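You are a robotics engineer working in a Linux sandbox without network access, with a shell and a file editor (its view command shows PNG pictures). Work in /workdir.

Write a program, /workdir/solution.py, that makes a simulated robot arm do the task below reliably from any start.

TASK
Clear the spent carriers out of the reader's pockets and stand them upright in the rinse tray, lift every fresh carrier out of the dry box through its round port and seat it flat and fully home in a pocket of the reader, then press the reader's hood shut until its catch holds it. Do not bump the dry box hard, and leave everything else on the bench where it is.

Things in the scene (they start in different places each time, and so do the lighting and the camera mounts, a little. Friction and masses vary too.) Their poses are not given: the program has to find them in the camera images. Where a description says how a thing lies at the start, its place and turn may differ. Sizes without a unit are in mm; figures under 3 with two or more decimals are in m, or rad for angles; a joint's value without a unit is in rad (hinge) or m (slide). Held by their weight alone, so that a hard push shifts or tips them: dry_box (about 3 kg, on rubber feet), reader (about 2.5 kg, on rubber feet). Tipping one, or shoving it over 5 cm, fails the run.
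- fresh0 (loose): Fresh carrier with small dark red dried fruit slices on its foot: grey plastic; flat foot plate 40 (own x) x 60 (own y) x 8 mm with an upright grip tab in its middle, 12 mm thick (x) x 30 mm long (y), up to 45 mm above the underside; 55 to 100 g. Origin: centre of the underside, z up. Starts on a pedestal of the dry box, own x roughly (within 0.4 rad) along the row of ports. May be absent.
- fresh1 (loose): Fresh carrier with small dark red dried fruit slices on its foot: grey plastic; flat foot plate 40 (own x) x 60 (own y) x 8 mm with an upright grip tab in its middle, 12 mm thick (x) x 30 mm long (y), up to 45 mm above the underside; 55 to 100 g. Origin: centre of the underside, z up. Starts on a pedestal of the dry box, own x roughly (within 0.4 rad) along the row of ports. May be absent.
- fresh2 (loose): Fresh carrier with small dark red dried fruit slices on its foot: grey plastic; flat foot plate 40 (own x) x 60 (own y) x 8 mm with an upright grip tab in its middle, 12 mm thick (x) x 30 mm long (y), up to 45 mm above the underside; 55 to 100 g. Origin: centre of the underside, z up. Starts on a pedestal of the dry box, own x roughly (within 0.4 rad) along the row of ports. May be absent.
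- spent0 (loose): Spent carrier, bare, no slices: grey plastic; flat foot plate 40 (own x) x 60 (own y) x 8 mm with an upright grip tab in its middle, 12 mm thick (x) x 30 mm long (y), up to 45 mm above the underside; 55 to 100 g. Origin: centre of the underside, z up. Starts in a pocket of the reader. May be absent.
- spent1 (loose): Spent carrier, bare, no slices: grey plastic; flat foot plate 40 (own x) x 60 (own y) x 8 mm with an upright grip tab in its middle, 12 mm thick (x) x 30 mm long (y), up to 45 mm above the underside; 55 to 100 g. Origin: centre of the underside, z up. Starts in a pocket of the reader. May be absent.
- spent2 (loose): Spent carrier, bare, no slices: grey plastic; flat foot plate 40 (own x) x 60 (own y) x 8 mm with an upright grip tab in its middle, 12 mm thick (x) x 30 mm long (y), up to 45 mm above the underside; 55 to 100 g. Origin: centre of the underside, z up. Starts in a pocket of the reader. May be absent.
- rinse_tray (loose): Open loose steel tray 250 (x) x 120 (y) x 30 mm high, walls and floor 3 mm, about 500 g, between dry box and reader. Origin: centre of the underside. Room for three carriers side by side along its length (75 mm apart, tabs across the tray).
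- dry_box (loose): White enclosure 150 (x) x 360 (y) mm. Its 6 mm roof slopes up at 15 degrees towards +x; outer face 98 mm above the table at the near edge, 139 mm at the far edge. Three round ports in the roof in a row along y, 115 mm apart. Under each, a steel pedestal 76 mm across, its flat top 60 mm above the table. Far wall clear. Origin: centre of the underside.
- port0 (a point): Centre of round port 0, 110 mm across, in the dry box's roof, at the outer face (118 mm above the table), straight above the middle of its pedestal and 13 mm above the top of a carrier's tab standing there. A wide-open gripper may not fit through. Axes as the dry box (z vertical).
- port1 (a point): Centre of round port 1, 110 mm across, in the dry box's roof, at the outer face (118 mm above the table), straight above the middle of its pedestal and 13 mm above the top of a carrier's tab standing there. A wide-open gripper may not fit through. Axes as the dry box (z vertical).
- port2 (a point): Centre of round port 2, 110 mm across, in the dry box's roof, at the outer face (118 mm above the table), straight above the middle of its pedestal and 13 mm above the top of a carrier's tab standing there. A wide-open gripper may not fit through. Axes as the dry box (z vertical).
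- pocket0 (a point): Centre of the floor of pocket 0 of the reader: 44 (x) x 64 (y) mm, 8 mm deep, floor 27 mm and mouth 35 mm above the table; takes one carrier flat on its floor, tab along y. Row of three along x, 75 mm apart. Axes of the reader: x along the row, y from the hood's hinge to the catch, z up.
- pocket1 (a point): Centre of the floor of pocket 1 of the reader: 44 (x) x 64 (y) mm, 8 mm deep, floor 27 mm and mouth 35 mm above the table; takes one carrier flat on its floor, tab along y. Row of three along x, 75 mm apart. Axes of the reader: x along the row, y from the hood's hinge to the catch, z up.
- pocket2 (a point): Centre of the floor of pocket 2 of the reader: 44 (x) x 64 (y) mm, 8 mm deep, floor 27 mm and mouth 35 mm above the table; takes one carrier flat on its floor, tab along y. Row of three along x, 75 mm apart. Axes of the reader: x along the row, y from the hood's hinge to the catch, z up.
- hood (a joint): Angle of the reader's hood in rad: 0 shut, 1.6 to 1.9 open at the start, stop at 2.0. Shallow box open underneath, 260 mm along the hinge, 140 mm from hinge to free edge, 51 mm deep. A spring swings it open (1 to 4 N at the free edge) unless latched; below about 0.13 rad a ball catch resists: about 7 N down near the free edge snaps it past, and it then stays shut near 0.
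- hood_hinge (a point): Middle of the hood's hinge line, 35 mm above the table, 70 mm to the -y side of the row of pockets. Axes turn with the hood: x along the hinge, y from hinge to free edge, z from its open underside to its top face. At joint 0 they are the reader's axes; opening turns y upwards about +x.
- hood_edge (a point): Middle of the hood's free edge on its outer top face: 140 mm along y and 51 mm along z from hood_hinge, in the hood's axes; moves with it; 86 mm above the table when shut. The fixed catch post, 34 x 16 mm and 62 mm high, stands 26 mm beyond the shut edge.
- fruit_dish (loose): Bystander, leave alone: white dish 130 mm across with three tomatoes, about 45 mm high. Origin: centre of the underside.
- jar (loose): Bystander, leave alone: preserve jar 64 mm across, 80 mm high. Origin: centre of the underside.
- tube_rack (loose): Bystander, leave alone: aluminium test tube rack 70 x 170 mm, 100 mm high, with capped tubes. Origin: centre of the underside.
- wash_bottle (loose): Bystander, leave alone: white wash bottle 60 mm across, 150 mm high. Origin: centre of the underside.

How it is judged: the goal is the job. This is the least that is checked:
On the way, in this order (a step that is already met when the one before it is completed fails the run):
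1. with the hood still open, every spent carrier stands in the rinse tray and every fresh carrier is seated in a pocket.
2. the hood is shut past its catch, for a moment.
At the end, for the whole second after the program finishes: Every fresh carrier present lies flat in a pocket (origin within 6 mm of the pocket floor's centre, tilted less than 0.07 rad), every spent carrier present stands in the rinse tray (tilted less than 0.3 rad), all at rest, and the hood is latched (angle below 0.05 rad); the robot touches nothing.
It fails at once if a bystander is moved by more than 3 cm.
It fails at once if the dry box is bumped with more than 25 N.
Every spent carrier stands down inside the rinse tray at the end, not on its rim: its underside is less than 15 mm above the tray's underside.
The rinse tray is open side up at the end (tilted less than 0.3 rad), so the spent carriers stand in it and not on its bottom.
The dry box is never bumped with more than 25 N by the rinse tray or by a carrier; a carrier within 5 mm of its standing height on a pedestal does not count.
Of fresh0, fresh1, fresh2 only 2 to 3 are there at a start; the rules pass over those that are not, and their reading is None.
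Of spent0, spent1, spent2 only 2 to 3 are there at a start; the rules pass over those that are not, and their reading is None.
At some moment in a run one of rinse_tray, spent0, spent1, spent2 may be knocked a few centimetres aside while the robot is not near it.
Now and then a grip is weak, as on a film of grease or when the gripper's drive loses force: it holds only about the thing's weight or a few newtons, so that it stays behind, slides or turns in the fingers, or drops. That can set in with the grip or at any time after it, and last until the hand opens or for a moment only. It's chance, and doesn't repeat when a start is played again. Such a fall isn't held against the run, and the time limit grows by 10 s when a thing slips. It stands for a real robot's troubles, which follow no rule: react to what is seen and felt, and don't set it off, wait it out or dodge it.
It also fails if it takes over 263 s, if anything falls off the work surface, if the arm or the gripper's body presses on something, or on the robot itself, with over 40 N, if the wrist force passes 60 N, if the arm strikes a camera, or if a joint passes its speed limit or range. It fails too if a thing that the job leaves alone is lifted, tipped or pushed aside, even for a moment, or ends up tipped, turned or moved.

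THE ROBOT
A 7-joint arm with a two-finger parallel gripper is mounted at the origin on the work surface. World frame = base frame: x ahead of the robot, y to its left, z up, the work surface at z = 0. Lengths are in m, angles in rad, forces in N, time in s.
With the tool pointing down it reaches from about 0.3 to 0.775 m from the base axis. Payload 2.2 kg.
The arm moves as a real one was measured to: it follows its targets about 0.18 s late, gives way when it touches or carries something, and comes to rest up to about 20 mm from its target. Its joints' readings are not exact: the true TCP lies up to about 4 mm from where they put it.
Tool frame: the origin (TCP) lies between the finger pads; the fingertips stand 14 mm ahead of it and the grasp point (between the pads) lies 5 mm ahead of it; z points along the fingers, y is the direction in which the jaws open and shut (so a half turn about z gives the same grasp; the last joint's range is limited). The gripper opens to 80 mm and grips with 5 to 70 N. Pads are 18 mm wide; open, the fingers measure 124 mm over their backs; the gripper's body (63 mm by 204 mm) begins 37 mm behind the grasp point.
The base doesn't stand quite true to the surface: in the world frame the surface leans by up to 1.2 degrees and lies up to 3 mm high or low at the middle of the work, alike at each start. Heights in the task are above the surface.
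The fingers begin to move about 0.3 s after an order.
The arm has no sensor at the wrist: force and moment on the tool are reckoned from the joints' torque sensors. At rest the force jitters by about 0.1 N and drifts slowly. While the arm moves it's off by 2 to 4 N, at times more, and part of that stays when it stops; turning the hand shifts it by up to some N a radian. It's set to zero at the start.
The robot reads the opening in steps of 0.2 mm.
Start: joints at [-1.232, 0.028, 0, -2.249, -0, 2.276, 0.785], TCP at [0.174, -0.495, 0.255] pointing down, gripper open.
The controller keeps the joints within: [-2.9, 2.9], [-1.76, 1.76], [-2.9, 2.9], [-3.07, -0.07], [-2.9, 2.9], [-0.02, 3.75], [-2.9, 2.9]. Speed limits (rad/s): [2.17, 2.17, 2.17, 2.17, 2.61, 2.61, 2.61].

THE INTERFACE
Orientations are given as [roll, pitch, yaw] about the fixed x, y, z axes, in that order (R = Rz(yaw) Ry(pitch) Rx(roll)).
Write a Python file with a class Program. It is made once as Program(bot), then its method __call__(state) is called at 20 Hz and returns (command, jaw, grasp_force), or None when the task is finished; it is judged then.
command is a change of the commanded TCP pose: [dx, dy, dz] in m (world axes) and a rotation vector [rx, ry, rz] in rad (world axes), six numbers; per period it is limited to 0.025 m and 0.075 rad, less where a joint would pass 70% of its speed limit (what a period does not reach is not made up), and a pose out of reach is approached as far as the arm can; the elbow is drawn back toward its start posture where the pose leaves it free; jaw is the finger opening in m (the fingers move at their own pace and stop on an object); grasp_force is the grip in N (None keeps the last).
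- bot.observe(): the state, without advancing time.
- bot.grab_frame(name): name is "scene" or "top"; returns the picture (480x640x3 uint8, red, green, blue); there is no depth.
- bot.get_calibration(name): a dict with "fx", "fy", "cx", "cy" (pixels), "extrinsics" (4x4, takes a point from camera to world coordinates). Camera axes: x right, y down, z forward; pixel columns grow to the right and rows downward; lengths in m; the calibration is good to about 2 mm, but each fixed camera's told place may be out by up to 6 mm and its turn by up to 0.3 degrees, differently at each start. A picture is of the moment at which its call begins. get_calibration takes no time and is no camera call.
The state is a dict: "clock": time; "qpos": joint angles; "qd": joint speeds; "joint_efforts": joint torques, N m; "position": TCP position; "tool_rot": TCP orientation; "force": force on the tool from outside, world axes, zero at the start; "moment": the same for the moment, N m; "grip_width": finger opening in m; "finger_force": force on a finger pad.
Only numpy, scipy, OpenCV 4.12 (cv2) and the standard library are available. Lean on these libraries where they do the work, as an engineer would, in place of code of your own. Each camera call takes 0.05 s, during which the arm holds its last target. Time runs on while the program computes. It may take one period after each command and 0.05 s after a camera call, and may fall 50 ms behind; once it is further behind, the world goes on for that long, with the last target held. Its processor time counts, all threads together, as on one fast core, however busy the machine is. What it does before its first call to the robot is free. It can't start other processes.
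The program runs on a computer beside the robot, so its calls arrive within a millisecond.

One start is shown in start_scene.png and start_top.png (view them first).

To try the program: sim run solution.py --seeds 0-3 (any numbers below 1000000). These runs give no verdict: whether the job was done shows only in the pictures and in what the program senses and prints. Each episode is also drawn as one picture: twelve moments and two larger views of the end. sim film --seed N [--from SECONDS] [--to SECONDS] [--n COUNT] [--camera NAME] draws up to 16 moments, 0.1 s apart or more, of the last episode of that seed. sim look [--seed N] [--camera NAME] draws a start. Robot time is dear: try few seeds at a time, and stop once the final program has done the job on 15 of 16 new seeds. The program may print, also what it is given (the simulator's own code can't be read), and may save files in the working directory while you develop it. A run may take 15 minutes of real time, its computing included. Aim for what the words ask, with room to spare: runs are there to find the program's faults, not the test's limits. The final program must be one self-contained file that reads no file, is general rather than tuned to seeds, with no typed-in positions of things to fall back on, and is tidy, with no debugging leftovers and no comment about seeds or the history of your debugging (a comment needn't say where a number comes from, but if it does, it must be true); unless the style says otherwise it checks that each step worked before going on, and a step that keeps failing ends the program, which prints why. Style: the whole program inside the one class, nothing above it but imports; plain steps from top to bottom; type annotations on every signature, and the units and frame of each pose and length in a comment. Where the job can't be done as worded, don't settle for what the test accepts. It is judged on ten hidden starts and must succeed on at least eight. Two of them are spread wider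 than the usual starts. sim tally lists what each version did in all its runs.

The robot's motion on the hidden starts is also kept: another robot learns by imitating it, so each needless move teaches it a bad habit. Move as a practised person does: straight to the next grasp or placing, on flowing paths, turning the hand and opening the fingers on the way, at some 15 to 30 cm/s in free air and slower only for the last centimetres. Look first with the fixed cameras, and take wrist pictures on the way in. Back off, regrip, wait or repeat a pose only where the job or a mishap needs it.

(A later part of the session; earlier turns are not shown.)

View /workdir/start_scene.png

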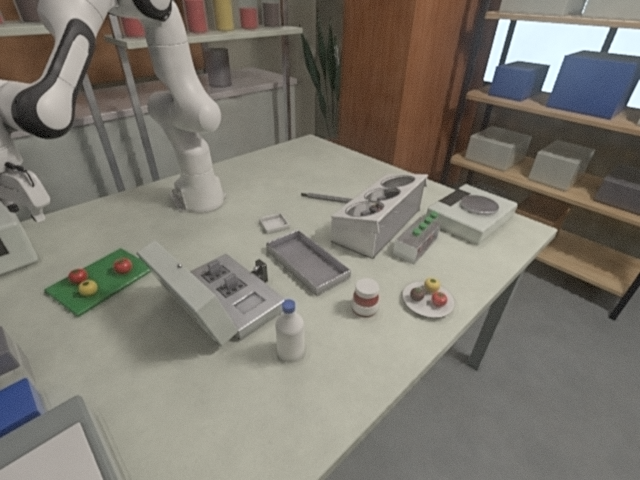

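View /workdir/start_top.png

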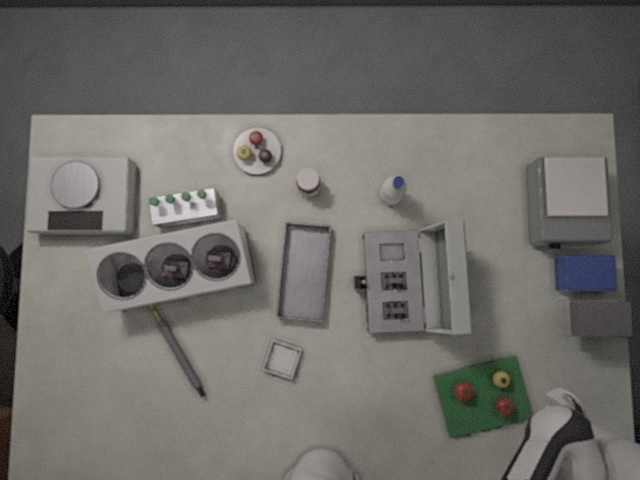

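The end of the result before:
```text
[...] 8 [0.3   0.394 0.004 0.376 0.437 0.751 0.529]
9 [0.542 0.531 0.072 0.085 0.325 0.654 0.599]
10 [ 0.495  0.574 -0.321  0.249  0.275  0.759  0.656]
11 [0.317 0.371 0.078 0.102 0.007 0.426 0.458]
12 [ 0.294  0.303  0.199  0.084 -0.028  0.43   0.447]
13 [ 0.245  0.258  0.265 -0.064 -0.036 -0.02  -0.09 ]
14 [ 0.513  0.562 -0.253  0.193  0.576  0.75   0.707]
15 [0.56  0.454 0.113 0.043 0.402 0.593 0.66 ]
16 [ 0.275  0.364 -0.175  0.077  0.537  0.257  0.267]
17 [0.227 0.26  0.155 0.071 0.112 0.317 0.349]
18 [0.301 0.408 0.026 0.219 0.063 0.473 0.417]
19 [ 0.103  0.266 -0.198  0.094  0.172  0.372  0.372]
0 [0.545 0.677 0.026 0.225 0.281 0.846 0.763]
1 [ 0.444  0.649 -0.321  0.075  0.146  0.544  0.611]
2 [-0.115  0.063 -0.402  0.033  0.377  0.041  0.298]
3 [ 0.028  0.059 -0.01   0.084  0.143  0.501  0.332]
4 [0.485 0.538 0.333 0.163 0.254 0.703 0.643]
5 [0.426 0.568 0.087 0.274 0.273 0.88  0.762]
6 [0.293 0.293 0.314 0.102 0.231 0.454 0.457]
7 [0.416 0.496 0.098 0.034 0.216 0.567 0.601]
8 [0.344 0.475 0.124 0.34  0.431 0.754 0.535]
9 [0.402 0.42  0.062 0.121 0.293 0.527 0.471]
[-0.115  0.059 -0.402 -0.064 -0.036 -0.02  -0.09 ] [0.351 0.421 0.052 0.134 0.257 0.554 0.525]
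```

```bash
cd /workdir; python3 - <<'E'
from ed import *
sub("0.001, -0.279]","0.001, -0.283]")
sub("0.27, 0.15, 0.03 ","0.27, 0.15, 0.027 ")
sub("TRIES = 4","TRIES = 7")
sub("    TAB_TOP = 0.045\n",'''    FOOT = ((-0.02, -0.03, 0.0), (0.02, 0.03, 0.008))  # opposite corners
    TAB = ((-0.006, -0.015, 0.008), (0.006, 0.015, 0.045))
''')
sub('''        carrier = [((-0.02, -0.03, 0.0), (0.02, 0.03, 0.008)),
                   ((-0.006, -0.015, 0.008), (0.006, 0.015, self.TAB_TOP))]
''','''        carrier = [self.FOOT, self.TAB]
''')
sub('''for c in tray], walls),''','''for c in tray], walls, rim, "line"),''')
sub('''        return {
            "dry box"''','''        rim = outline(square(0.1235, 0.0585, 0.03), 0.01)[:, :3]
        return {
            "dry box"''')
sub('''            camera.spots = {"dark": 6 * dark * camera.clear,
''','''            line = cv2.log(1 + cv2.Laplacian(fine, -1, scale=25) ** 2)
            camera.spots = {"dark": 6 * dark * camera.clear, "line": line * camera.clear,
''')
sub("        self.jaw = self.JAW_OPEN\n        self.steps","        self.grip = self.tab_grip(False, 0.0)  # TCP pose in the held carrier's frame\n        self.jaw = self.JAW_OPEN\n        self.steps")
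sub('''        self.tray = self.search("tray", 0.03, [*poses, hood])
        self.refind_tray()''','''        rough = self.search("tray", 0.03, [*poses, hood])
        self.tray_score, self.tray = self.fit("tray", rough, 0.045, 0.1, self.TRAY_VIEWS)''')
sub("    TRIES = 7",'''    TRIES = 7  # grasps of one carrier
    TRAY_VIEWS = ("top", "scene", "scene")  # from above, the tray's shadow looks much like the tray''')
meth('refind_tray','''
    def follow_tray(self) -> None:
        """If the tray is no longer where it was, find it and move what stands in it along."""
        if self.fit("tray", self.tray, 0.003, 0.02, self.TRAY_VIEWS)[0] > 0.9 * self.tray_score:
            return
        self.tray_score, tray = self.fit("tray", self.tray, 0.066, 0.25, self.TRAY_VIEWS)
        for carrier in self.carriers:
            if carrier.kind == "spent" and self.in_place(carrier):
                carrier.pose = tray @ np.linalg.inv(self.tray) @ carrier.pose
        self.tray = tray
''')
sub('''            self.carriers += [SimpleNamespace(kind=kind, pose=pose, score=score, tries=0)
                              for score, pose in fits if score > 0.62 * fits[1][0]]''','''            for score, pose in fits[:3 if fits[2][0] > 2.25 else 2]:
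                self.carriers.append(
                    SimpleNamespace(kind=kind, pose=pose, score=score, seen=True, tries=0))''')
meth('survey','''
    def survey(self) -> None:
        """Look again, and follow whatever has been moved and is not hidden by the arm."""
        self.look()
        self.sight_wrist()
        if self.share_in_view("tray", self.tray, "scene") > 0.9:
            self.follow_tray()
        moved = []
        for carrier in self.carriers:
            if carrier is self.held or self.in_box(carrier.pose):
                continue
            if self.share_in_view(carrier.kind, carrier.pose, "top") < 0.99:
                continue
            score, pose = self.fit(carrier.kind, carrier.pose, 0.003, 0.1, ["top"])
            if score < (0.75 * carrier.score if carrier.seen else 2.8):
                carrier.seen = False
                moved.append(carrier)
            elif not carrier.seen:
                carrier.pose = self.fit_tilt(carrier.kind, pose)[1]
                carrier.score, carrier.seen = score, True
        for carrier in moved:
            self.refind(carrier, carrier.pose[:3, 3], 0.08)
''')
meth('refind_carrier','''
    def refind(self, carrier: SimpleNamespace, near: np.ndarray, reach: float) -> None:
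        """Find a carrier, however it lies, at its last place or within reach (m) of a point (m)."""
        others = [self.apply(c.pose, 0.015 * self.UP) for c in self.carriers if c.seen and c is not carrier]
        spots = [self.apply(carrier.pose, 0.015 * self.UP), *self.changed_spots(near, reach)]
        places = [place for spot in spots for place in self.surfaces_at(spot)]
        fits = []
        # Tilts (rad) about the carrier's x and y: standing first, then on its side or propped up.
        for tilts in ([(0, 0)], [(1.96, 0), (0, 1.93), (0.6, 0), (0, 0.85)]):
            for place, tilt in itertools.product(places, tilts):
                lying = self.pose([0, 0, 0], Rotation.from_euler("xy", tilt))
                guess = place @ self.resting(lying @ self.level_pose(-0.015 * self.UP), 0.0)
                score, pose = self.fit(carrier.kind, guess, 0.021, np.pi if any(tilt) else np.pi / 2,
                                       self.views_of(guess))
                if cdist([self.apply(pose, 0.015 * self.UP)], others).min() > 0.028:
                    fits.append((score, pose))
            fits.sort(key=lambda fit: -fit[0])
            if fits and fits[0][0] > 3.0:
                break
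        fits = [self.fit_tilt(carrier.kind, pose) for _, pose in fits[:5]]
        score, pose = max(fits, key=lambda fit: fit[0], default=(0.0, None))
        if score < 1.7:
            raise RuntimeError(f"a {carrier.kind} carrier has gone where the cameras cannot see it")
        carrier.pose, carrier.seen = pose, True
        carrier.score = self.fit(carrier.kind, pose, 0.003, 0.1, ["top"])[0]

    def changed_spots(self, near: np.ndarray, reach: float) -> np.ndarray:
        """Up to five carrier-sized patches (m) near a point that differ most from the first picture."""
        camera = self.cameras["top"]
        change = cv2.GaussianBlur(camera.grey - self.first_grey, (0, 0), 0.8)
        change = abs(change - cv2.blur(change, (41, 41))) * cv2.erode(camera.clear, np.ones((9, 9)))
        change = cv2.GaussianBlur(change, (0, 0), 5.0)
        rows, columns = np.nonzero((change == cv2.dilate(change, np.ones((11, 11)))) & (change > 0.04))
        order = np.argsort(-change[rows, columns])
        spots = self.unproject(np.c_[columns, rows][order], self.DECK)
        return spots[np.linalg.norm((spots - near)[:, :2], axis=1) < reach][:5]

    def surfaces_at(self, spot: np.ndarray) -> list[np.ndarray]:
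        """Level poses on each surface that could bear a carrier seen from above at a point (m)."""
        pixel = self.project(self.cameras["top"], spot[None])
        surfaces = [(self.tray, (0.125, 0.06), self.TRAY_FLOOR),  # frame, half sizes, height (m)
                    (self.reader, (0.09, 0.025), self.POCKET_FLOOR), (self.reader, (0.14, 0.1), self.DECK),
                    (self.box, (0.045, 0.16), self.PEDESTAL), (self.box, (0.08, 0.185), None),
                    (np.eye(4), (np.inf, np.inf), 0.0)]
        places, covered = [], False
        for frame, half_sizes, height in surfaces:
            if height is None:
                on_roof = self.level_pose(self.unproject(pixel, self.ROOF_MIDDLE + 0.015)[0])
                height = self.ROOF_MIDDLE + self.ROOF_SLOPE * (self.within(frame, on_roof)[0] - 0.02)
            place = self.raised(self.level_pose(self.unproject(pixel, height + 0.015)[0]), -0.015)
            margin = np.min(half_sizes - abs(self.within(frame, place)[:2]))
            if margin > 0 and (height > 0 or not covered):
                places.append(place)
                covered |= margin > 0.025
        return places

    def views_of(self, pose: np.ndarray) -> tuple[str, ...]:
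        """The cameras that can see a carrier at this pose."""
        return ("top",) if self.in_box(pose) else ("top", "scene")

    def fit_tilt(self, kind: str, pose: np.ndarray) -> tuple[float, np.ndarray]:
        """Match and pose of a carrier, tilted on its lowest corner if that matches clearly better."""
        floor, names, shifts = self.lowest(pose), self.views_of(pose), self.grid(0.005, 0.001)

        def turned(start: np.ndarray, turn: np.ndarray) -> tuple[float, np.ndarray]:
            trial = self.resting(self.displaced(start, [0, 0, 0, *turn]), floor)
            scores = self.match(kind, trial, shifts, names)
            return scores.max(), self.level_pose(shifts[scores.argmax()]) @ trial

        best = untilted = turned(pose, np.zeros(3))
        for angle in (0.2, 0.2, 0.1, 0.1, 0.05, 0.05, 0.03):  # rad
            trials = [turned(best[1], angle * axis) for axis in np.vstack([np.eye(3), -np.eye(3)])]
            best = max(best, *trials, key=lambda fit: fit[0])
        return max((untilted[0], pose), (best[0] - 0.2, best[1]), key=lambda fit: fit[0])

    def lowest(self, pose: np.ndarray) -> float:
        """Height (m) of the lowest point of a carrier at a pose."""
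        return self.apply(pose, self.models["spent"].edges[:, :3])[:, 2].min()

    def resting(self, pose: np.ndarray, height: float) -> np.ndarray:
        """A carrier pose shifted up or down until its lowest point is at a height (m)."""
        return self.raised(pose, height - self.lowest(pose))
''')
# kinematics
meth('arrive','')
meth('link_poses','''
    def link_poses(self, joints: np.ndarray) -> np.ndarray:
        """Poses of the seven links, each with its joint along z, and of the TCP, at joint angles (rad)."""
        offsets = (0.0, 0.0, 0.0, 0.0825, -0.0825, 0.0, 0.088, 0.0)  # m, modified Denavit-Hartenberg
        lengths = (0.333, 0.0, 0.316, 0.0, 0.384, 0.0, 0.0, 0.2056)
        twists = np.array([0, -1, 1, 1, -1, 1, 1, 0]) * np.pi / 2
        poses = [self.to_bench]
        for offset, length, twist, angle in zip(offsets, lengths, twists, [*joints, -np.pi / 4]):
            origin = [offset, -length * np.sin(twist), length * np.cos(twist)]
            poses.append(poses[-1] @ self.pose(origin, Rotation.from_euler("zx", [angle, twist])))
        return np.array(poses[1:])

    @staticmethod
    def jacobian(links: np.ndarray) -> np.ndarray:
        """The TCP's shift (m) and turn (rad) per rad of each joint, at these link poses."""
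        axes = links[:7, :3, 2]
        return np.vstack([np.cross(axes, links[7, :3, 3] - links[:7, :3, 3]).T, axes.T])

    def arm_balls(self, links: np.ndarray, with_hand: bool) -> np.ndarray:
        """Rows of centre and radius (m) of balls that cover the arm at these link poses."""
        limbs = [(links[[1, 3], :3, 3], 0.08), (links[[3, 4], :3, 3], 0.065),
                 (self.apply(links[4], [(0, 0, -0.3), (0, 0.08, 0)]), 0.06),
                 (self.apply(links[4], [(0, 0.08, -0.15), (0, 0.085, 0)]), 0.055),
                 (links[[5, 6], :3, 3], 0.06),
                 (self.apply(links[7], [(0, 0, -0.26), (0, 0, -0.11)]), 0.052)]
        if with_hand:
            limbs += [(self.apply(links[7], [(0, -0.08, -0.055), (0, 0.08, -0.055)]), 0.04),
                      (self.apply(links[7], [(0, -0.02, -0.005), (0, 0.02, -0.005)]), 0.02)]
        return np.vstack([np.c_[np.linspace(*ends, 12), np.full(12, radius)] for ends, radius in limbs])
''')
sub('''        links = self.link_poses()
        axes = links[:, :3, 2]
        jacobian = np.vstack([np.cross(axes, self.tcp[:3, 3] - links[:, :3, 3]).T, axes.T])
''','''        jacobian = self.jacobian(self.link_poses(self.state["qpos"]))
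''')
meth('clear_of_arm','''
    def clear_of_arm(self, camera: SimpleNamespace) -> np.ndarray:
        """A picture that is 0 where the arm may be in view and 1 elsewhere."""
        balls = self.arm_balls(self.link_poses(self.state["qpos"]), with_hand=True)
        radii = camera.focal[0] * balls[:, 3] / self.apply(np.linalg.inv(camera.pose), balls[:, :3])[:, 2]
        clear = np.ones(camera.grey.shape, np.float32)
        for (column, row), radius in zip(self.project(camera, balls[:, :3]), radii):
            cv2.circle(clear, (int(column), int(row)), int(radius), 0.0, -1)
        return clear
''')
sub("from scipy.optimize import least_squares\n","")
# job
meth('run','''
    def run(self) -> Generator:
        """Look, move the spent carriers and then the fresh ones, check them, shut the hood."""
        self.look(frames=3)
        self.first_grey = self.cameras["top"].grey
        self.find_furniture()
        self.find_carriers()
        self.bystanders = self.find_bystanders()
        self.start_control()
        while carrier := self.next_carrier():
            yield from self.transfer(carrier)
            if not self.next_carrier():
                yield from self.reach_behind_hood()
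                self.survey()
        yield from self.shut_hood()

    def transfer(self, carrier: SimpleNamespace) -> Generator:
        """Try once to bring a carrier where it belongs; if that fails, find out where it is."""
        carrier.tries += 1
        if carrier.tries > self.TRIES:
            raise RuntimeError(f"a {carrier.kind} carrier is not in place after {self.TRIES} tries")
        placed = False
        if (yield from self.pick_up(carrier)):
            if abs(self.grip[0, 1]) < 0.9 or -self.grip[2, 2] < np.cos(0.15):
                yield from self.stand_on_bench()
            elif carrier.kind == "spent":
                placed = yield from self.stand_in_tray()
            else:
                placed = yield from self.seat_in_pocket()
        if not placed:
            yield from self.look_for(carrier)
''')
meth('pick_up','''
    def pick_up(self, carrier: SimpleNamespace) -> Generator[tuple, None, bool]:
        """Grip a carrier's tab and lift it free; say whether it is in the hand."""
        in_box = self.in_box(carrier.pose)
        self.grip = self.tab_grip(False, 0.0) if in_box else self.choose_grip(carrier)
        grasp = self.easier_half_turn(self.for_arm(carrier.pose) @ self.grip)
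        width = abs(self.grip[:3, 1]) @ np.ptp(self.TAB, axis=0)
        way_out = grasp.copy()
        if in_box:
            # The hand leans so that its body clears the roof's high edge. The pads then tip the
            # carrier most of the way with them, and it leaves by the middle of the port.
            lean = np.array([0, 0, 0, 0, -0.13 * carrier.pose[:3, 1] @ self.box[:3, 1], 0])  # rad
            grasp = self.displaced(grasp, [0, 0, 0, *carrier.pose[:3, :3] @ lean[3:]])
            self.grip = self.displaced(self.grip, 0.2 * lean)
            way_out[:2, 3] = self.for_arm(self.nearest(self.pedestals(), carrier.pose))[:2, 3]
        self.jaw = width + self.JAW_MARGIN
        first = not self.sightings
        yield from self.travel(self.raised(grasp, 0.07 if first else 0.032))
        if first:
            self.look(["top"])
            self.sight_wrist()
            grasp = self.for_arm(grasp)
            yield from self.move(self.raised(grasp, 0.032), self.NEAR)
        if (yield from self.feel_down(grasp, 0.05)) and self.tcp[2, 3] > grasp[2, 3] + 0.007:
            return False
        self.held = carrier
        yield from self.work_jaw(0.0)
        if not -0.002 < self.state["grip_width"] - width < 0.004:
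            return False
        self.halt(self.tcp)
        yield from self.move(self.raised(self.goal, 0.01), 0.06, touching=True)
        if in_box:
            yield from self.move(self.raised(way_out, 0.035), 0.1)
        return not self.load_lost()
''')
sub("    JAW_OPEN = 0.028  # m, narrow enough for a port and for the gap between two carriers","    JAW_MARGIN = 0.016  # m wider than the tab: narrow enough for a port and between carriers")
sub("        self.jaw = self.JAW_OPEN\n        self.steps","        self.jaw = 0.08  # m\n        self.steps")
meth('stand_in_tray','''
    def stand_in_tray(self) -> Generator[tuple, None, bool]:
        """Stand the held carrier on the tray's floor; say whether it was felt to get there."""
        place = self.free_place_in_tray()
        height = yield from self.lower_onto(self.hand_on(place), 0.025)
        if height > 0.018 and not self.load_lost():  # on the rim or on a tab: something has moved
            yield from self.step_aside()
            self.survey()
            place = self.free_place_in_tray()
            height = yield from self.lower_onto(self.hand_on(place), 0.045)
        return (yield from self.let_go(place)) and height < 0.018
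''')
sub("        height = yield from self.lower_onto(pocket)","        height = yield from self.lower_onto(self.hand_on(pocket), 0.032)")
sub('''        pocket = self.nearest(free, self.tcp)''','''        if not free:
            raise RuntimeError("no pocket is free for a fresh carrier")
        pocket = self.nearest(free, self.tcp)''')
sub('''        if self.load_lost():
            return False
        yield from self.let_go(pocket)
        return height <= 0.004
''','''        return (yield from self.let_go(pocket)) and height <= 0.004

    def stand_on_bench(self) -> Generator:
        """Set an awkwardly held carrier down on bare bench, as upright as the hand can turn it."""
        place = self.free_place_on_bench()
        yield from self.lower_onto(self.for_arm(place) @ self.grip, 0.025)
        yield from self.let_go(place)
''')
sub('''        width = abs(self.grip''','''        self.grip = np.linalg.inv(self.for_arm(carrier.pose)) @ grasp
        width = abs(self.grip''')
meth('lower_onto','''
    def lower_onto(self, hand: np.ndarray, slowly_from: float) -> Generator[tuple, None, float]:
        """Carry the load to a TCP pose, feeling down from a height (m); give the height left (m)."""
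        yield from self.travel(self.raised(hand, slowly_from))
        if not self.load_lost():
            yield from self.feel_down(self.raised(hand, -0.012), self.SLOW)
        return self.tcp[2, 3] - hand[2, 3]
''')
meth('let_go','''
    def let_go(self, place: np.ndarray) -> Generator[tuple, None, bool]:
        """Leave the load at a carrier pose, to be checked later; say whether it was still held."""
        if self.load_lost():
            return False
        yield from self.work_jaw(self.state["grip_width"] + self.JAW_MARGIN)
        self.held.pose, self.held.seen = place, False
        self.held = None
        return True
''')
meth('look_for','''
    def look_for(self, carrier: SimpleNamespace) -> Generator:
        """After a mishap, open the hand and find the carrier, clearing the view if need be."""
        lost_at = self.tcp[:3, 3]
        self.held, carrier.seen = None, False
        if self.jaw == 0.0:
            self.jaw = min(0.08, max(self.state["grip_width"], 0.012) + self.JAW_MARGIN)
            yield from self.hold(0.5, touching=self.state["grip_width"] > 0.006)
        if not self.in_box(carrier.pose):
            self.look(["scene"])
            score, pose = self.fit(carrier.kind, carrier.pose, 0.0, 0.05, ["scene"])
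            if score > 2.6 and not self.in_place(carrier):  # it stayed behind
                carrier.pose = pose
                return
        yield from self.step_aside()
        self.look(frames=2)
        self.follow_tray()
        self.refind(carrier, lost_at, 0.25)

    def step_aside(self) -> Generator:
        """Swing the arm up and out of the cameras' view of where the hand is now."""
        x, y = self.tcp[:2, 3]
        bearing = np.arctan2(y, x) + (0.65 if y < 0.05 else -0.85)  # rad; the forearm bulges left
        aside = self.level_pose([0, 0, 0], bearing) @ self.level_pose([0.42, 0.0, 0.18])
        yield from self.travel(self.easier_half_turn(aside @ self.tab_grip(False, 0.0)))
        yield from self.hold(0.3)
''')
sub("[0.0, 0.118, 0.051]","[0.0, 0.123, 0.051]")
sub("        hand = self.hand_on(self.reader)","        hand = self.easier_half_turn(self.reader @ self.tab_grip(False, 0.0))")
meth('hand_on','''
    def tab_grip(self, by_ends: bool, pitch: float) -> np.ndarray:
        """TCP pose in a carrier's frame, on the tab's flats or ends, pitched (rad) about the jaws."""
        turn = Rotation.from_euler("xyz", [np.pi, pitch, 0.0 if by_ends else np.pi / 2])
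        grasp_point = self.pose([0, 0, self.GRIP_HEIGHT - 0.005 - 0.003 * abs(pitch)], turn)
        return grasp_point @ self.level_pose(-0.005 * self.UP)

    def hand_on(self, place: np.ndarray) -> np.ndarray:
        """The TCP pose that has the held carrier at a pose, whichever way round suits the wrist."""
        hands = [self.for_arm(place) @ self.level_pose([0, 0, 0], yaw) @ self.grip for yaw in (0, np.pi)]
        return min(hands, key=self.wrist_strain)

    def choose_grip(self, carrier: SimpleNamespace) -> np.ndarray:
        """The straightest grip (TCP pose in the carrier's frame) for which the arm has room."""
        if self.in_pocket(carrier.pose):
            return self.tab_grip(False, 0.0)
        options = sorted(itertools.product((False, True), np.arange(-21, 22) / 10),
                         key=lambda option: 0.5 * option[0] + abs(option[1]))
        columns = self.columns(carrier)
        for by_ends, pitch in options:
            hand = self.easier_half_turn(carrier.pose @ self.tab_grip(by_ends, pitch))
            half_open = (self.JAW_MARGIN + np.ptp(self.TAB, axis=0)[int(by_ends)]) / 2
            tips = hand[2, 3] - abs(hand[2, :3]) @ (0.01, half_open + 0.008, self.FINGERTIP)
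            hand = self.raised(hand, max(0.0, self.lowest(carrier.pose) + 0.002 - tips))
            if -hand[2, 2] > np.cos(self.MOST_TILT) and self.has_room(hand, half_open, columns):
                return np.linalg.inv(carrier.pose) @ hand
        raise RuntimeError(f"a {carrier.kind} carrier lies where the hand has no room to grip it")

    def has_room(self, hand: np.ndarray, half_open: float, points: np.ndarray) -> bool:
        """Whether the arm reaches a TCP pose, each finger half_open (m) out, clear of points (m)."""
        local = self.apply(np.linalg.inv(hand), points)
        for ahead, half_sizes in ((0.0, (0.012, half_open + 0.012, 0.013)),  # m: fingertips,
                                  (-0.022, (0.013, half_open + 0.024, 0.012)),  # finger roots,
                                  (-0.07, (0.036, 0.106, 0.042))):  # body
            if (abs(local - ahead * self.UP) < half_sizes).all(axis=1).any():
                return False
            if self.apply(hand, ahead * self.UP)[2] < abs(hand[2, :3]) @ half_sizes:
                return False
        joints = np.array([np.arctan2(hand[1, 3], hand[0, 3]), 0.3, 0, -2.2, 0, 2.4, self.wrist_angle(hand)])
        for _ in range(20):
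            links = self.link_poses(joints)
            error = self.difference(links[7], hand)
            elbow_still = self.jacobian(links) * [1, 1, 0, 1, 1, 1, 1]
            joints += np.clip(np.linalg.pinv(elbow_still) @ error, -0.2, 0.2)
        in_range = abs(joints - [0, 0, 0, -1.57, 0, 1.87, 0]) < [2.7, 1.6, 2.7, 1.4, 1.7, 1.7, 2.7]
        balls = self.arm_balls(links, with_hand=False)
        clearance = np.minimum(cdist(balls[:, :3], points).min(axis=1), balls[:, 2])
        return in_range.all() and abs(error).max() < 0.002 and (clearance > balls[:, 3]).all()
''')
sub('''key=lambda pose: abs(self.wrist_angle(pose) + 0.65))''','key=self.wrist_strain)')
sub('''    def easier_half_turn(''','''    def wrist_strain(self, hand: np.ndarray) -> float:
        """How far (rad) a TCP pose takes the last joint from the middle of the range in use."""
        return abs(self.wrist_angle(hand) + 0.65)

    def easier_half_turn(''')
sub("    GRIP_FORCE =","    MOST_TILT = 0.8  # rad, of the hand from pointing down\n    GRIP_FORCE =")
sub('''        home = abs(self.within(self.nearest(self.pockets(), carrier.pose), carrier.pose)) < 0.004
        return home.all() and carrier.pose[2, 2] > np.cos(0.06)
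''','''        return self.in_pocket(carrier.pose)

    def in_pocket(self, pose: np.ndarray) -> bool:
        """Whether a carrier at this pose lies flat on a pocket's floor."""
        home = abs(self.within(self.nearest(self.pockets(), pose), pose)) < 0.0045
        return home.all() and pose[2, 2] > np.cos(0.07)
''')
meth('obstacles','''
    def obstacles(self, but: SimpleNamespace | None) -> np.ndarray:
        """Points (m) along the edges of the things on the bench, but for one carrier."""
        things = [("dry box", self.box), ("reader", self.reader), ("tray", self.tray),
                  ("hood", self.hood_pose(self.hood_angle))]
        things += [(c.kind, c.pose) for c in self.carriers if c is not but]
        return np.vstack([self.bystanders,
                          *(self.apply(pose, self.models[kind].edges[:, :3]) for kind, pose in things)])

    def columns(self, but: SimpleNamespace | None) -> np.ndarray:
        """The obstacles' points (m), repeated downwards as far as the bench."""
        tops = self.obstacles(but)
        points = np.vstack([tops - drop * self.UP for drop in np.arange(0, 0.18, 0.02)])
        return points[points[:, 2] > 0.005]

    def free_place_on_bench(self) -> np.ndarray:
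        """A pose for the held carrier on the nearest bare patch of bench where the arm has room."""
        camera = self.cameras["top"]
        smooth = cv2.GaussianBlur(self.first_grey, (0, 0), 1.0)
        bare = np.uint8(cv2.morphologyEx(smooth, cv2.MORPH_GRADIENT, np.ones((3, 3))) < 0.08)
        spots = self.grid(0.64, 0.04)
        spots = spots[(abs(np.linalg.norm(spots, axis=1) - 0.5) < 0.18) & (spots[:, 0] > 0.15)]
        free = self.sample(cv2.distanceTransform(bare, cv2.DIST_L2, 3), self.project(camera, spots[None]))
        columns = self.columns(self.held)
        spots = spots[(free[0] > 16) & (cdist(spots[:, :2], columns[:, :2]).min(axis=1) > 0.06)]

        # With the hand pointing down the carrier leans by the grip's pitch. Tilting the hand takes
        # that back, which is of use only if the carrier then falls onto its foot.
        pitch = np.arctan2(self.grip[2, 0], -self.grip[2, 2])
        tilt = np.clip(pitch, -self.MOST_TILT, self.MOST_TILT) if abs(pitch) < 1.55 else 0.0
        for spot in sorted(spots, key=lambda spot: np.linalg.norm(spot - self.tcp[:3, 3])):
            for yaw in np.arctan2(spot[1], spot[0]) + np.pi / 2 + np.array([0, -0.7, 0.7, -1.4]):
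                hand = self.pose(spot, Rotation.from_euler("xyz", [np.pi, tilt, yaw]))
                place = self.resting(hand @ np.linalg.inv(self.grip), 0.0)
                place[:2, 3] = spot[:2]
                if self.has_room(place @ self.grip, 0.025, columns):
                    return place
        raise RuntimeError("there is no bare bench to stand a fallen carrier on")
''')
sub("np.linalg.inv(self.tray), self.obstacles())","np.linalg.inv(self.tray), self.obstacles(self.held))")
sub("        points = self.obstacles()\n","        points = self.obstacles(self.held)\n")
sub('''        shares = np.linspace(0, 1, int(time / self.PERIOD) + 2)
''','''        periods = np.arange(int(time / self.PERIOD) + 5)
        shares = np.cumsum(np.minimum(1.0, np.minimum(periods / 2, (periods[::-1] + 1) / 7)))
        shares /= shares[-1]
''')
sub('''        heights = np.max(heights - 0.6''','''        if min(-start[2, 2], -end[2, 2]) < np.cos(0.25):  # a tilted hand and wrist hang low and wide
            heights = np.maximum(heights, 0.23)
        heights = np.max(heights - 0.6''')
sub('''        if not self.sightings:
            self.look(["top"])
            self.sight_wrist()
            end = self.for_arm(end)
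            yield from self.move(self.raised(end, self.goal[2, 3] - end[2, 3]), self.FAST)
''','')
s=open('dev.txt').read()
s=s.replace('refind_tray','follow_tray').replace('refind_carrier','refind').replace("lower_onto(s,place)","lower_onto(s,place,a)").replace("lower_onto(place)","lower_onto(place,a)").replace("s.hand_on(place)","place").replace("<30 and","<18 and")
s=s.replace("    def look_for(","""    def choose_grip(s,c):
        g=super().choose_grip(c)
        if not s.in_pocket(c.pose):s.P('GRIP',c.kind,mm(c.pose[:3,3]),c.pose[2,:3],'jaw',g[:3,1],'pitch %.2f'%np.arctan2(g[2,0],-g[2,2]))
        return g
    def look_for(""")
open('dev.txt','w').write(s)
E
sed -i 's/(t+2\*s)\/3,s,t,100.*/(t+2*s)\/3,s,t,(t+s)\/2)]/' t4.py; python3 t4.py | tail -19; ./go.sh 10-17
```

```text
12 [0.491 0.501 0.012 0.238]
13 [ 0.148 -0.059  0.327  0.173]
14 [0.658 0.644 0.546 0.66 ]
15 [0.552 0.507 0.515 0.597]
16 [0.609 0.081 0.234 0.462]
17 [0.436 0.415 0.355 0.463]
18 [0.604 0.835 0.066 0.466]
19 [0.504 0.479 0.142 0.431]
0 [0.643 0.761 0.599 0.639]
1 [0.689 1.021 0.025 0.523]
2 [0.258 0.214 0.377 0.285]
3 [0.116 0.119 0.05  0.163]
4 [0.743 0.932 0.513 0.69 ]
5 [0.724 0.662 0.449 0.67 ]
6 [0.408 0.391 0.579 0.457]
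7 [0.891 0.706 0.578 0.808]
8 [0.754 0.776 0.57  0.694]
9 [0.614 0.675 0.568 0.601]
[ 0.116 -0.059 -0.061  0.163] [0.577 0.603 0.38  0.535]
seed 10: ran (45.44 s, 2.19 s of it while the program computed)
   {'wrist_N': 27.19, 'joint_speed': 0.38}
    8.9 down spent 0.5 [ 1.7 -0.8  0.5 -5.6 -4.4  6.3] 11.6
    16.3 down spent 0.3 [ 1.3 -1.   0.3 -3.2 -2.5  4.6] 11.6
    20.0 REFIND 6 spent 4.39->2.60 [602.3  53.6   3. ] up [0. 0. 1.] [46.5 -9.4  0.   0.   0.  15.1]
    26.4 down fresh -0.6 [ 1.   0.4 -0.6  3.  -5.  -5.1] 11.8
    37.1 down fresh 1.5 [-0.2  0.6  1.5  3.9 -3.   6.2] 12.0
    KEY 0.460781 [('spent', 1, [81.5, -22.8, 3.0]), ('spent', 1, [-32.7, -6.0, 3.0]), ('fresh', 1, [0.3, 0.0, 0.0]), ('fresh', 1, [-0.7, -0.3, 0.0])]
seed 11: ran (61.88 s, 2.18 s of it while the program computed)
   {'wrist_N': 26.94, 'joint_speed': 0.49}
    9.1 down spent -3.4 [ 1.  -0.7 -3.4 -5.6 -2.7 -1.9] 11.8
    15.7 down spent -0.3 [ 1.  -0.4 -0.3 -1.4 -1.6 -0.3] 11.8
    23.5 down fresh 0.0 [ 0.9  0.6  0.   3.4 -2.9 -3.6] 11.8
    23.7 REFIND 7 spent 3.65->2.87 [728.6  45.    3. ] up [0. 0. 1.] [ 51.6  13.9   0.    0.    0.  -38.1]
    33.1 down fresh 7.5 [ 0.4  0.3  7.5  2.9 -3.2 -0.5] 12.0
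    38.4 CORNER 0.7 [ 3.2  0.6 43.7]
    48.1 down fresh 7.2 [ 0.   0.5  7.2  3.9 -3.8 -3.4] 12.3
    53.4 CORNER 1.3 [ 4.8  1.4 44.3]
    KEY 0.430935 [('spent', 1, [89.6, -13.9, 3.0]), ('spent', 1, [-33.6, 2.0, 3.0]), ('fresh', 1, [1.4, 0.9, 0.0]), ('fresh', 1, [1.8, 1.3, 0.0]), ('fresh', 1, [0.0, 0.0, 0.0])]
seed 12: ran (53.26 s, 1.56 s of it while the program computed)
   {'wrist_N': 25.19, 'joint_speed': 0.36}
    8.6 down spent 0.5 [-0.2 -0.5  0.5 -3.5  0.4 -3.4] 11.6
    15.4 down spent 0.2 [ 1.3 -0.6  0.2 -1.7 -2.6  2.2] 11.8
    19.0 TRAY MOVED [42.7  4.   4. ]
    24.2 down fresh 6.5 [ 0.3  0.1  6.5  6.2 -4.8 -6.4] 12.0
    29.5 CORNER -0.2 [ 2.   0.9 42.8]
    39.5 down fresh 8.1 [ 0.3  0.2  8.1  3.3 -3.5  2.5] 12.0
    44.9 CORNER 1.6 [ 2.4  0.9 44.6]
    KEY 0.443777 [('spent', 1, [-32.3, -0.6, 3.0]), ('spent', 1, [38.7, 1.1, 3.0]), ('fresh', 1, [1.7, 0.7, 0.0]), ('fresh', 1, [2.0, 0.7, 0.0])]
seed 13: ran (60.18 s, 1.77 s of it while the program computed)
   {'wrist_N': 26.35, 'joint_speed': 0.36}
    8.6 down spent 0.0 [ 1.6 -0.3  0.  -3.4 -6.5  3.1] 11.8
    15.6 down spent 0.5 [ 1.3 -0.7  0.5 -2.1 -3.2  3.4] 11.6
    22.8 down spent 0.0 [ 1.1 -0.7  0.  -2.5 -2.2  5.3] 11.8
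    30.9 down fresh 0.9 [ 0.3  0.7  0.9  3.2 -4.7 -4.2] 12.0
    40.6 down fresh 2.2 [ 0.4  0.4  2.2  2.9 -2.1  3.4] 12.0
    51.5 down fresh 1.7 [ 0.  -0.   1.7  2.5 -0.7  2.1] 11.6
    51.7 TRAY MOVED [ 6.7 39.   7.7]
    KEY 0.458307 [('spent', 1, [-66.7, -2.2, 3.0]), ('spent', 1, [7.1, -3.1, 3.0]), ('spent', 1, [82.0, -4.1, 3.0]), ('fresh', 1, [-0.9, 0.8, 0.0]), ('fresh', 1, [-0.2, 0.7, 0.0]), ('fresh', 1, [2.3, 0.4, 0.0])]
seed 14: ran (43.54 s, 0.89 s of it while the program computed)
   {'wrist_N': 28.47, 'joint_speed': 0.43}
    9.1 down spent -0.3 [ 1.4 -1.  -0.3 -4.9 -3.   1.2] 11.8
    16.0 down spent 0.4 [ 1.1 -0.2  0.4 -0.6 -2.4  0.8] 11.6
    24.4 down fresh 1.4 [-0.4  0.3  1.4  4.8 -1.   1.5] 12.0
    35.3 down fresh 1.4 [-0.1 -0.2  1.4  3.2 -3.   3.5] 12.0
    KEY 0.455289 [('spent', 1, [36.6, 2.7, 6.9]), ('spent', 1, [-34.0, 3.2, 6.3]), ('fresh', 1, [-1.3, -1.5, 0.0]), ('fresh', 1, [-0.4, -0.3, 0.0])]
seed 15: ran (60.58 s, 2.53 s of it while the program computed)
   {'wrist_N': 27.73, 'joint_speed': 0.38}
    8.8 down spent 0.3 [ 1.4 -1.1  0.3 -4.7 -3.8  4.1] 11.6
    15.7 down spent -3.5 [ 1.2 -0.7 -3.5 -1.4 -2.6  1.6] 11.8
    23.8 down fresh 6.3 [ 0.2  0.5  6.3  2.7 -2.9  2.7] 11.8
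    29.1 CORNER 6.5 [ 5.9  1.2 49.5]
    29.7 MISHAP fresh [ 0.525 -0.249  0.077] 0.027467
    31.9 REFIND 9 fresh 4.02->4.17 [ 525.3 -246.8   31.9] up [ 0.196 -0.035  0.98 ] [   6.1    0.9    4.9   -8.5 -199.8   25.2]
    34.8 REFIND 10 spent 3.24->3.02 [562.4 -30.7   9.2] up [ 0.006 -0.205  0.979] [  38.   -22.     4.3 -250.   -16.7  -66.4]
    40.8 down fresh 1.6 [ 0.5  1.1  1.6  4.9 -2.7 -3. ] 11.8
    41.5 GRIP spent [562.4 -30.7   9.2] [ 0.006 -0.205  0.979] jaw [ 1. -0.  0.] pitch 0.00
    46.6 down spent 12.5 [ 1.6  0.6 12.5 -1.7 -3.7 -1.8] 11.6
    47.2 GRIP fresh [ 525.3 -246.8   31.9] [ 0.196 -0.035  0.98 ] jaw [ 1. -0.  0.] pitch -0.00
    52.3 down fresh 2.0 [ 0.1  0.   2.  -2.4  1.3 -0.1] 11.6
    KEY 0.431458 [('spent', 2, [-33.5, 3.5, 3.0]), ('spent', 1, [36.4, -1.0, 3.0]), ('fresh', 2, [1.0, 0.2, 0.0]), ('fresh', 1, [0.3, 0.3, 0.0])]
seed 16: ran (66.39 s, 0.94 s of it while the program computed)
   {'wrist_N': 26.09, 'joint_speed': 0.66}
    8.9 down spent 0.5 [ 0.1 -1.3  0.5 -1.9  0.7 -6.1] 11.6
    15.8 down spent 0.6 [ 0.6  0.5  0.6  0.  -0.5 -2.4] 11.6
    24.8 down fresh 7.8 [-0.1 -0.4  7.8  2.6 -3.7  2.5] 12.0
    30.3 CORNER 0.9 [ 0.7 -0.6 43.9]
    41.1 down fresh 1.1 [-0.5  0.1  1.1  1.7 -1.   0.7] 12.0
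    52.6 down fresh 6.0 [ 0.5 -0.2  6.   0.7 -8.   7.2] 11.8
    57.9 CORNER -2.0 [-0.5  7.9 41. ]
    KEY 0.434988 [('spent', 1, [39.0, 2.0, 3.0]), ('spent', 1, [-32.4, 2.5, 3.0]), ('fresh', 1, [1.0, -0.1, 0.0]), ('fresh', 1, [0.7, -0.0, 0.0]), ('fresh', 1, [1.8, 0.9, 0.0])]
seed 17: ran (77.48 s, 3.58 s of it while the program computed)
   {'wrist_N': 23.2, 'joint_speed': 0.4}
    8.4 down spent 0.5 [ 1.4 -0.3  0.5 -2.4 -5.   1. ] 11.6
    15.2 down spent 0.6 [ 1.2 -0.6  0.6 -0.3 -4.2 -0.5] 11.6
    22.0 down spent 0.4 [ 1.3 -0.5  0.4 -0.9 -4.7  2.8] 11.6
    25.7 REFIND 8 spent 3.18->2.76 [ 491.8 -167.5    3. ] up [0. 0. 1.] [ 0.3 -1.3  0.   0.   0.  20.8]
    27.0 WEAK 3.3 0.012031 [0.415 0.179 0.104]
    27.6 down fresh 56.0 [ 13.  520.   56.  -28.4 -29.2 304.7] 2.3
    27.6 MISHAP fresh [0.423 0.171 0.126] 0.00227
    27.6 firm 0.0 0.00227 [0.423 0.171 0.126]
    30.1 REFIND 9 fresh 3.67->3.71 [416.2 181.   60. ] up [0. 0. 1.] [ 7.4 -2.  -0.   0.   0.  24.2]
    38.1 down fresh 7.4 [ 0.4  0.3  7.4  2.6 -5.2  1.7] 12.0
    43.5 CORNER 0.7 [ 3.   0.9 43.7]
    43.7 REFIND 11 spent 2.85->2.60 [ 397.6 -115.7    3. ] up [0. 0. 1.] [-41.3   6.6   0.    0.    0.   37.5]
    55.5 down fresh 3.3 [ 0.5 -0.3  3.3  0.7 -3.8  3.2] 11.8
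    58.3 GRIP fresh [ 470.3 -376.    30.9] [ 0.133 -0.043  0.99 ] jaw [ 1. -0.  0.] pitch 0.00
    63.5 down fresh 7.9 [ 0.   0.2  7.9 -1.6  1.2  2.3] 11.8
    69.1 CORNER 0.3 [-1.4 -2.5 43.3]
    KEY 0.462237 [('spent', 1, [-66.6, 0.7, 3.0]), ('spent', 1, [-28.6, -25.5, 3.0]), ('spent', 1, [76.1, -0.8, 3.0]), ('fresh', 2, [0.8, 0.1, 0.0]), ('fresh', 2, [0.3, -0.6, 0.0])]
8 run
seed 17 drawn, picture: /workdir/pics/film_48_17.png
```

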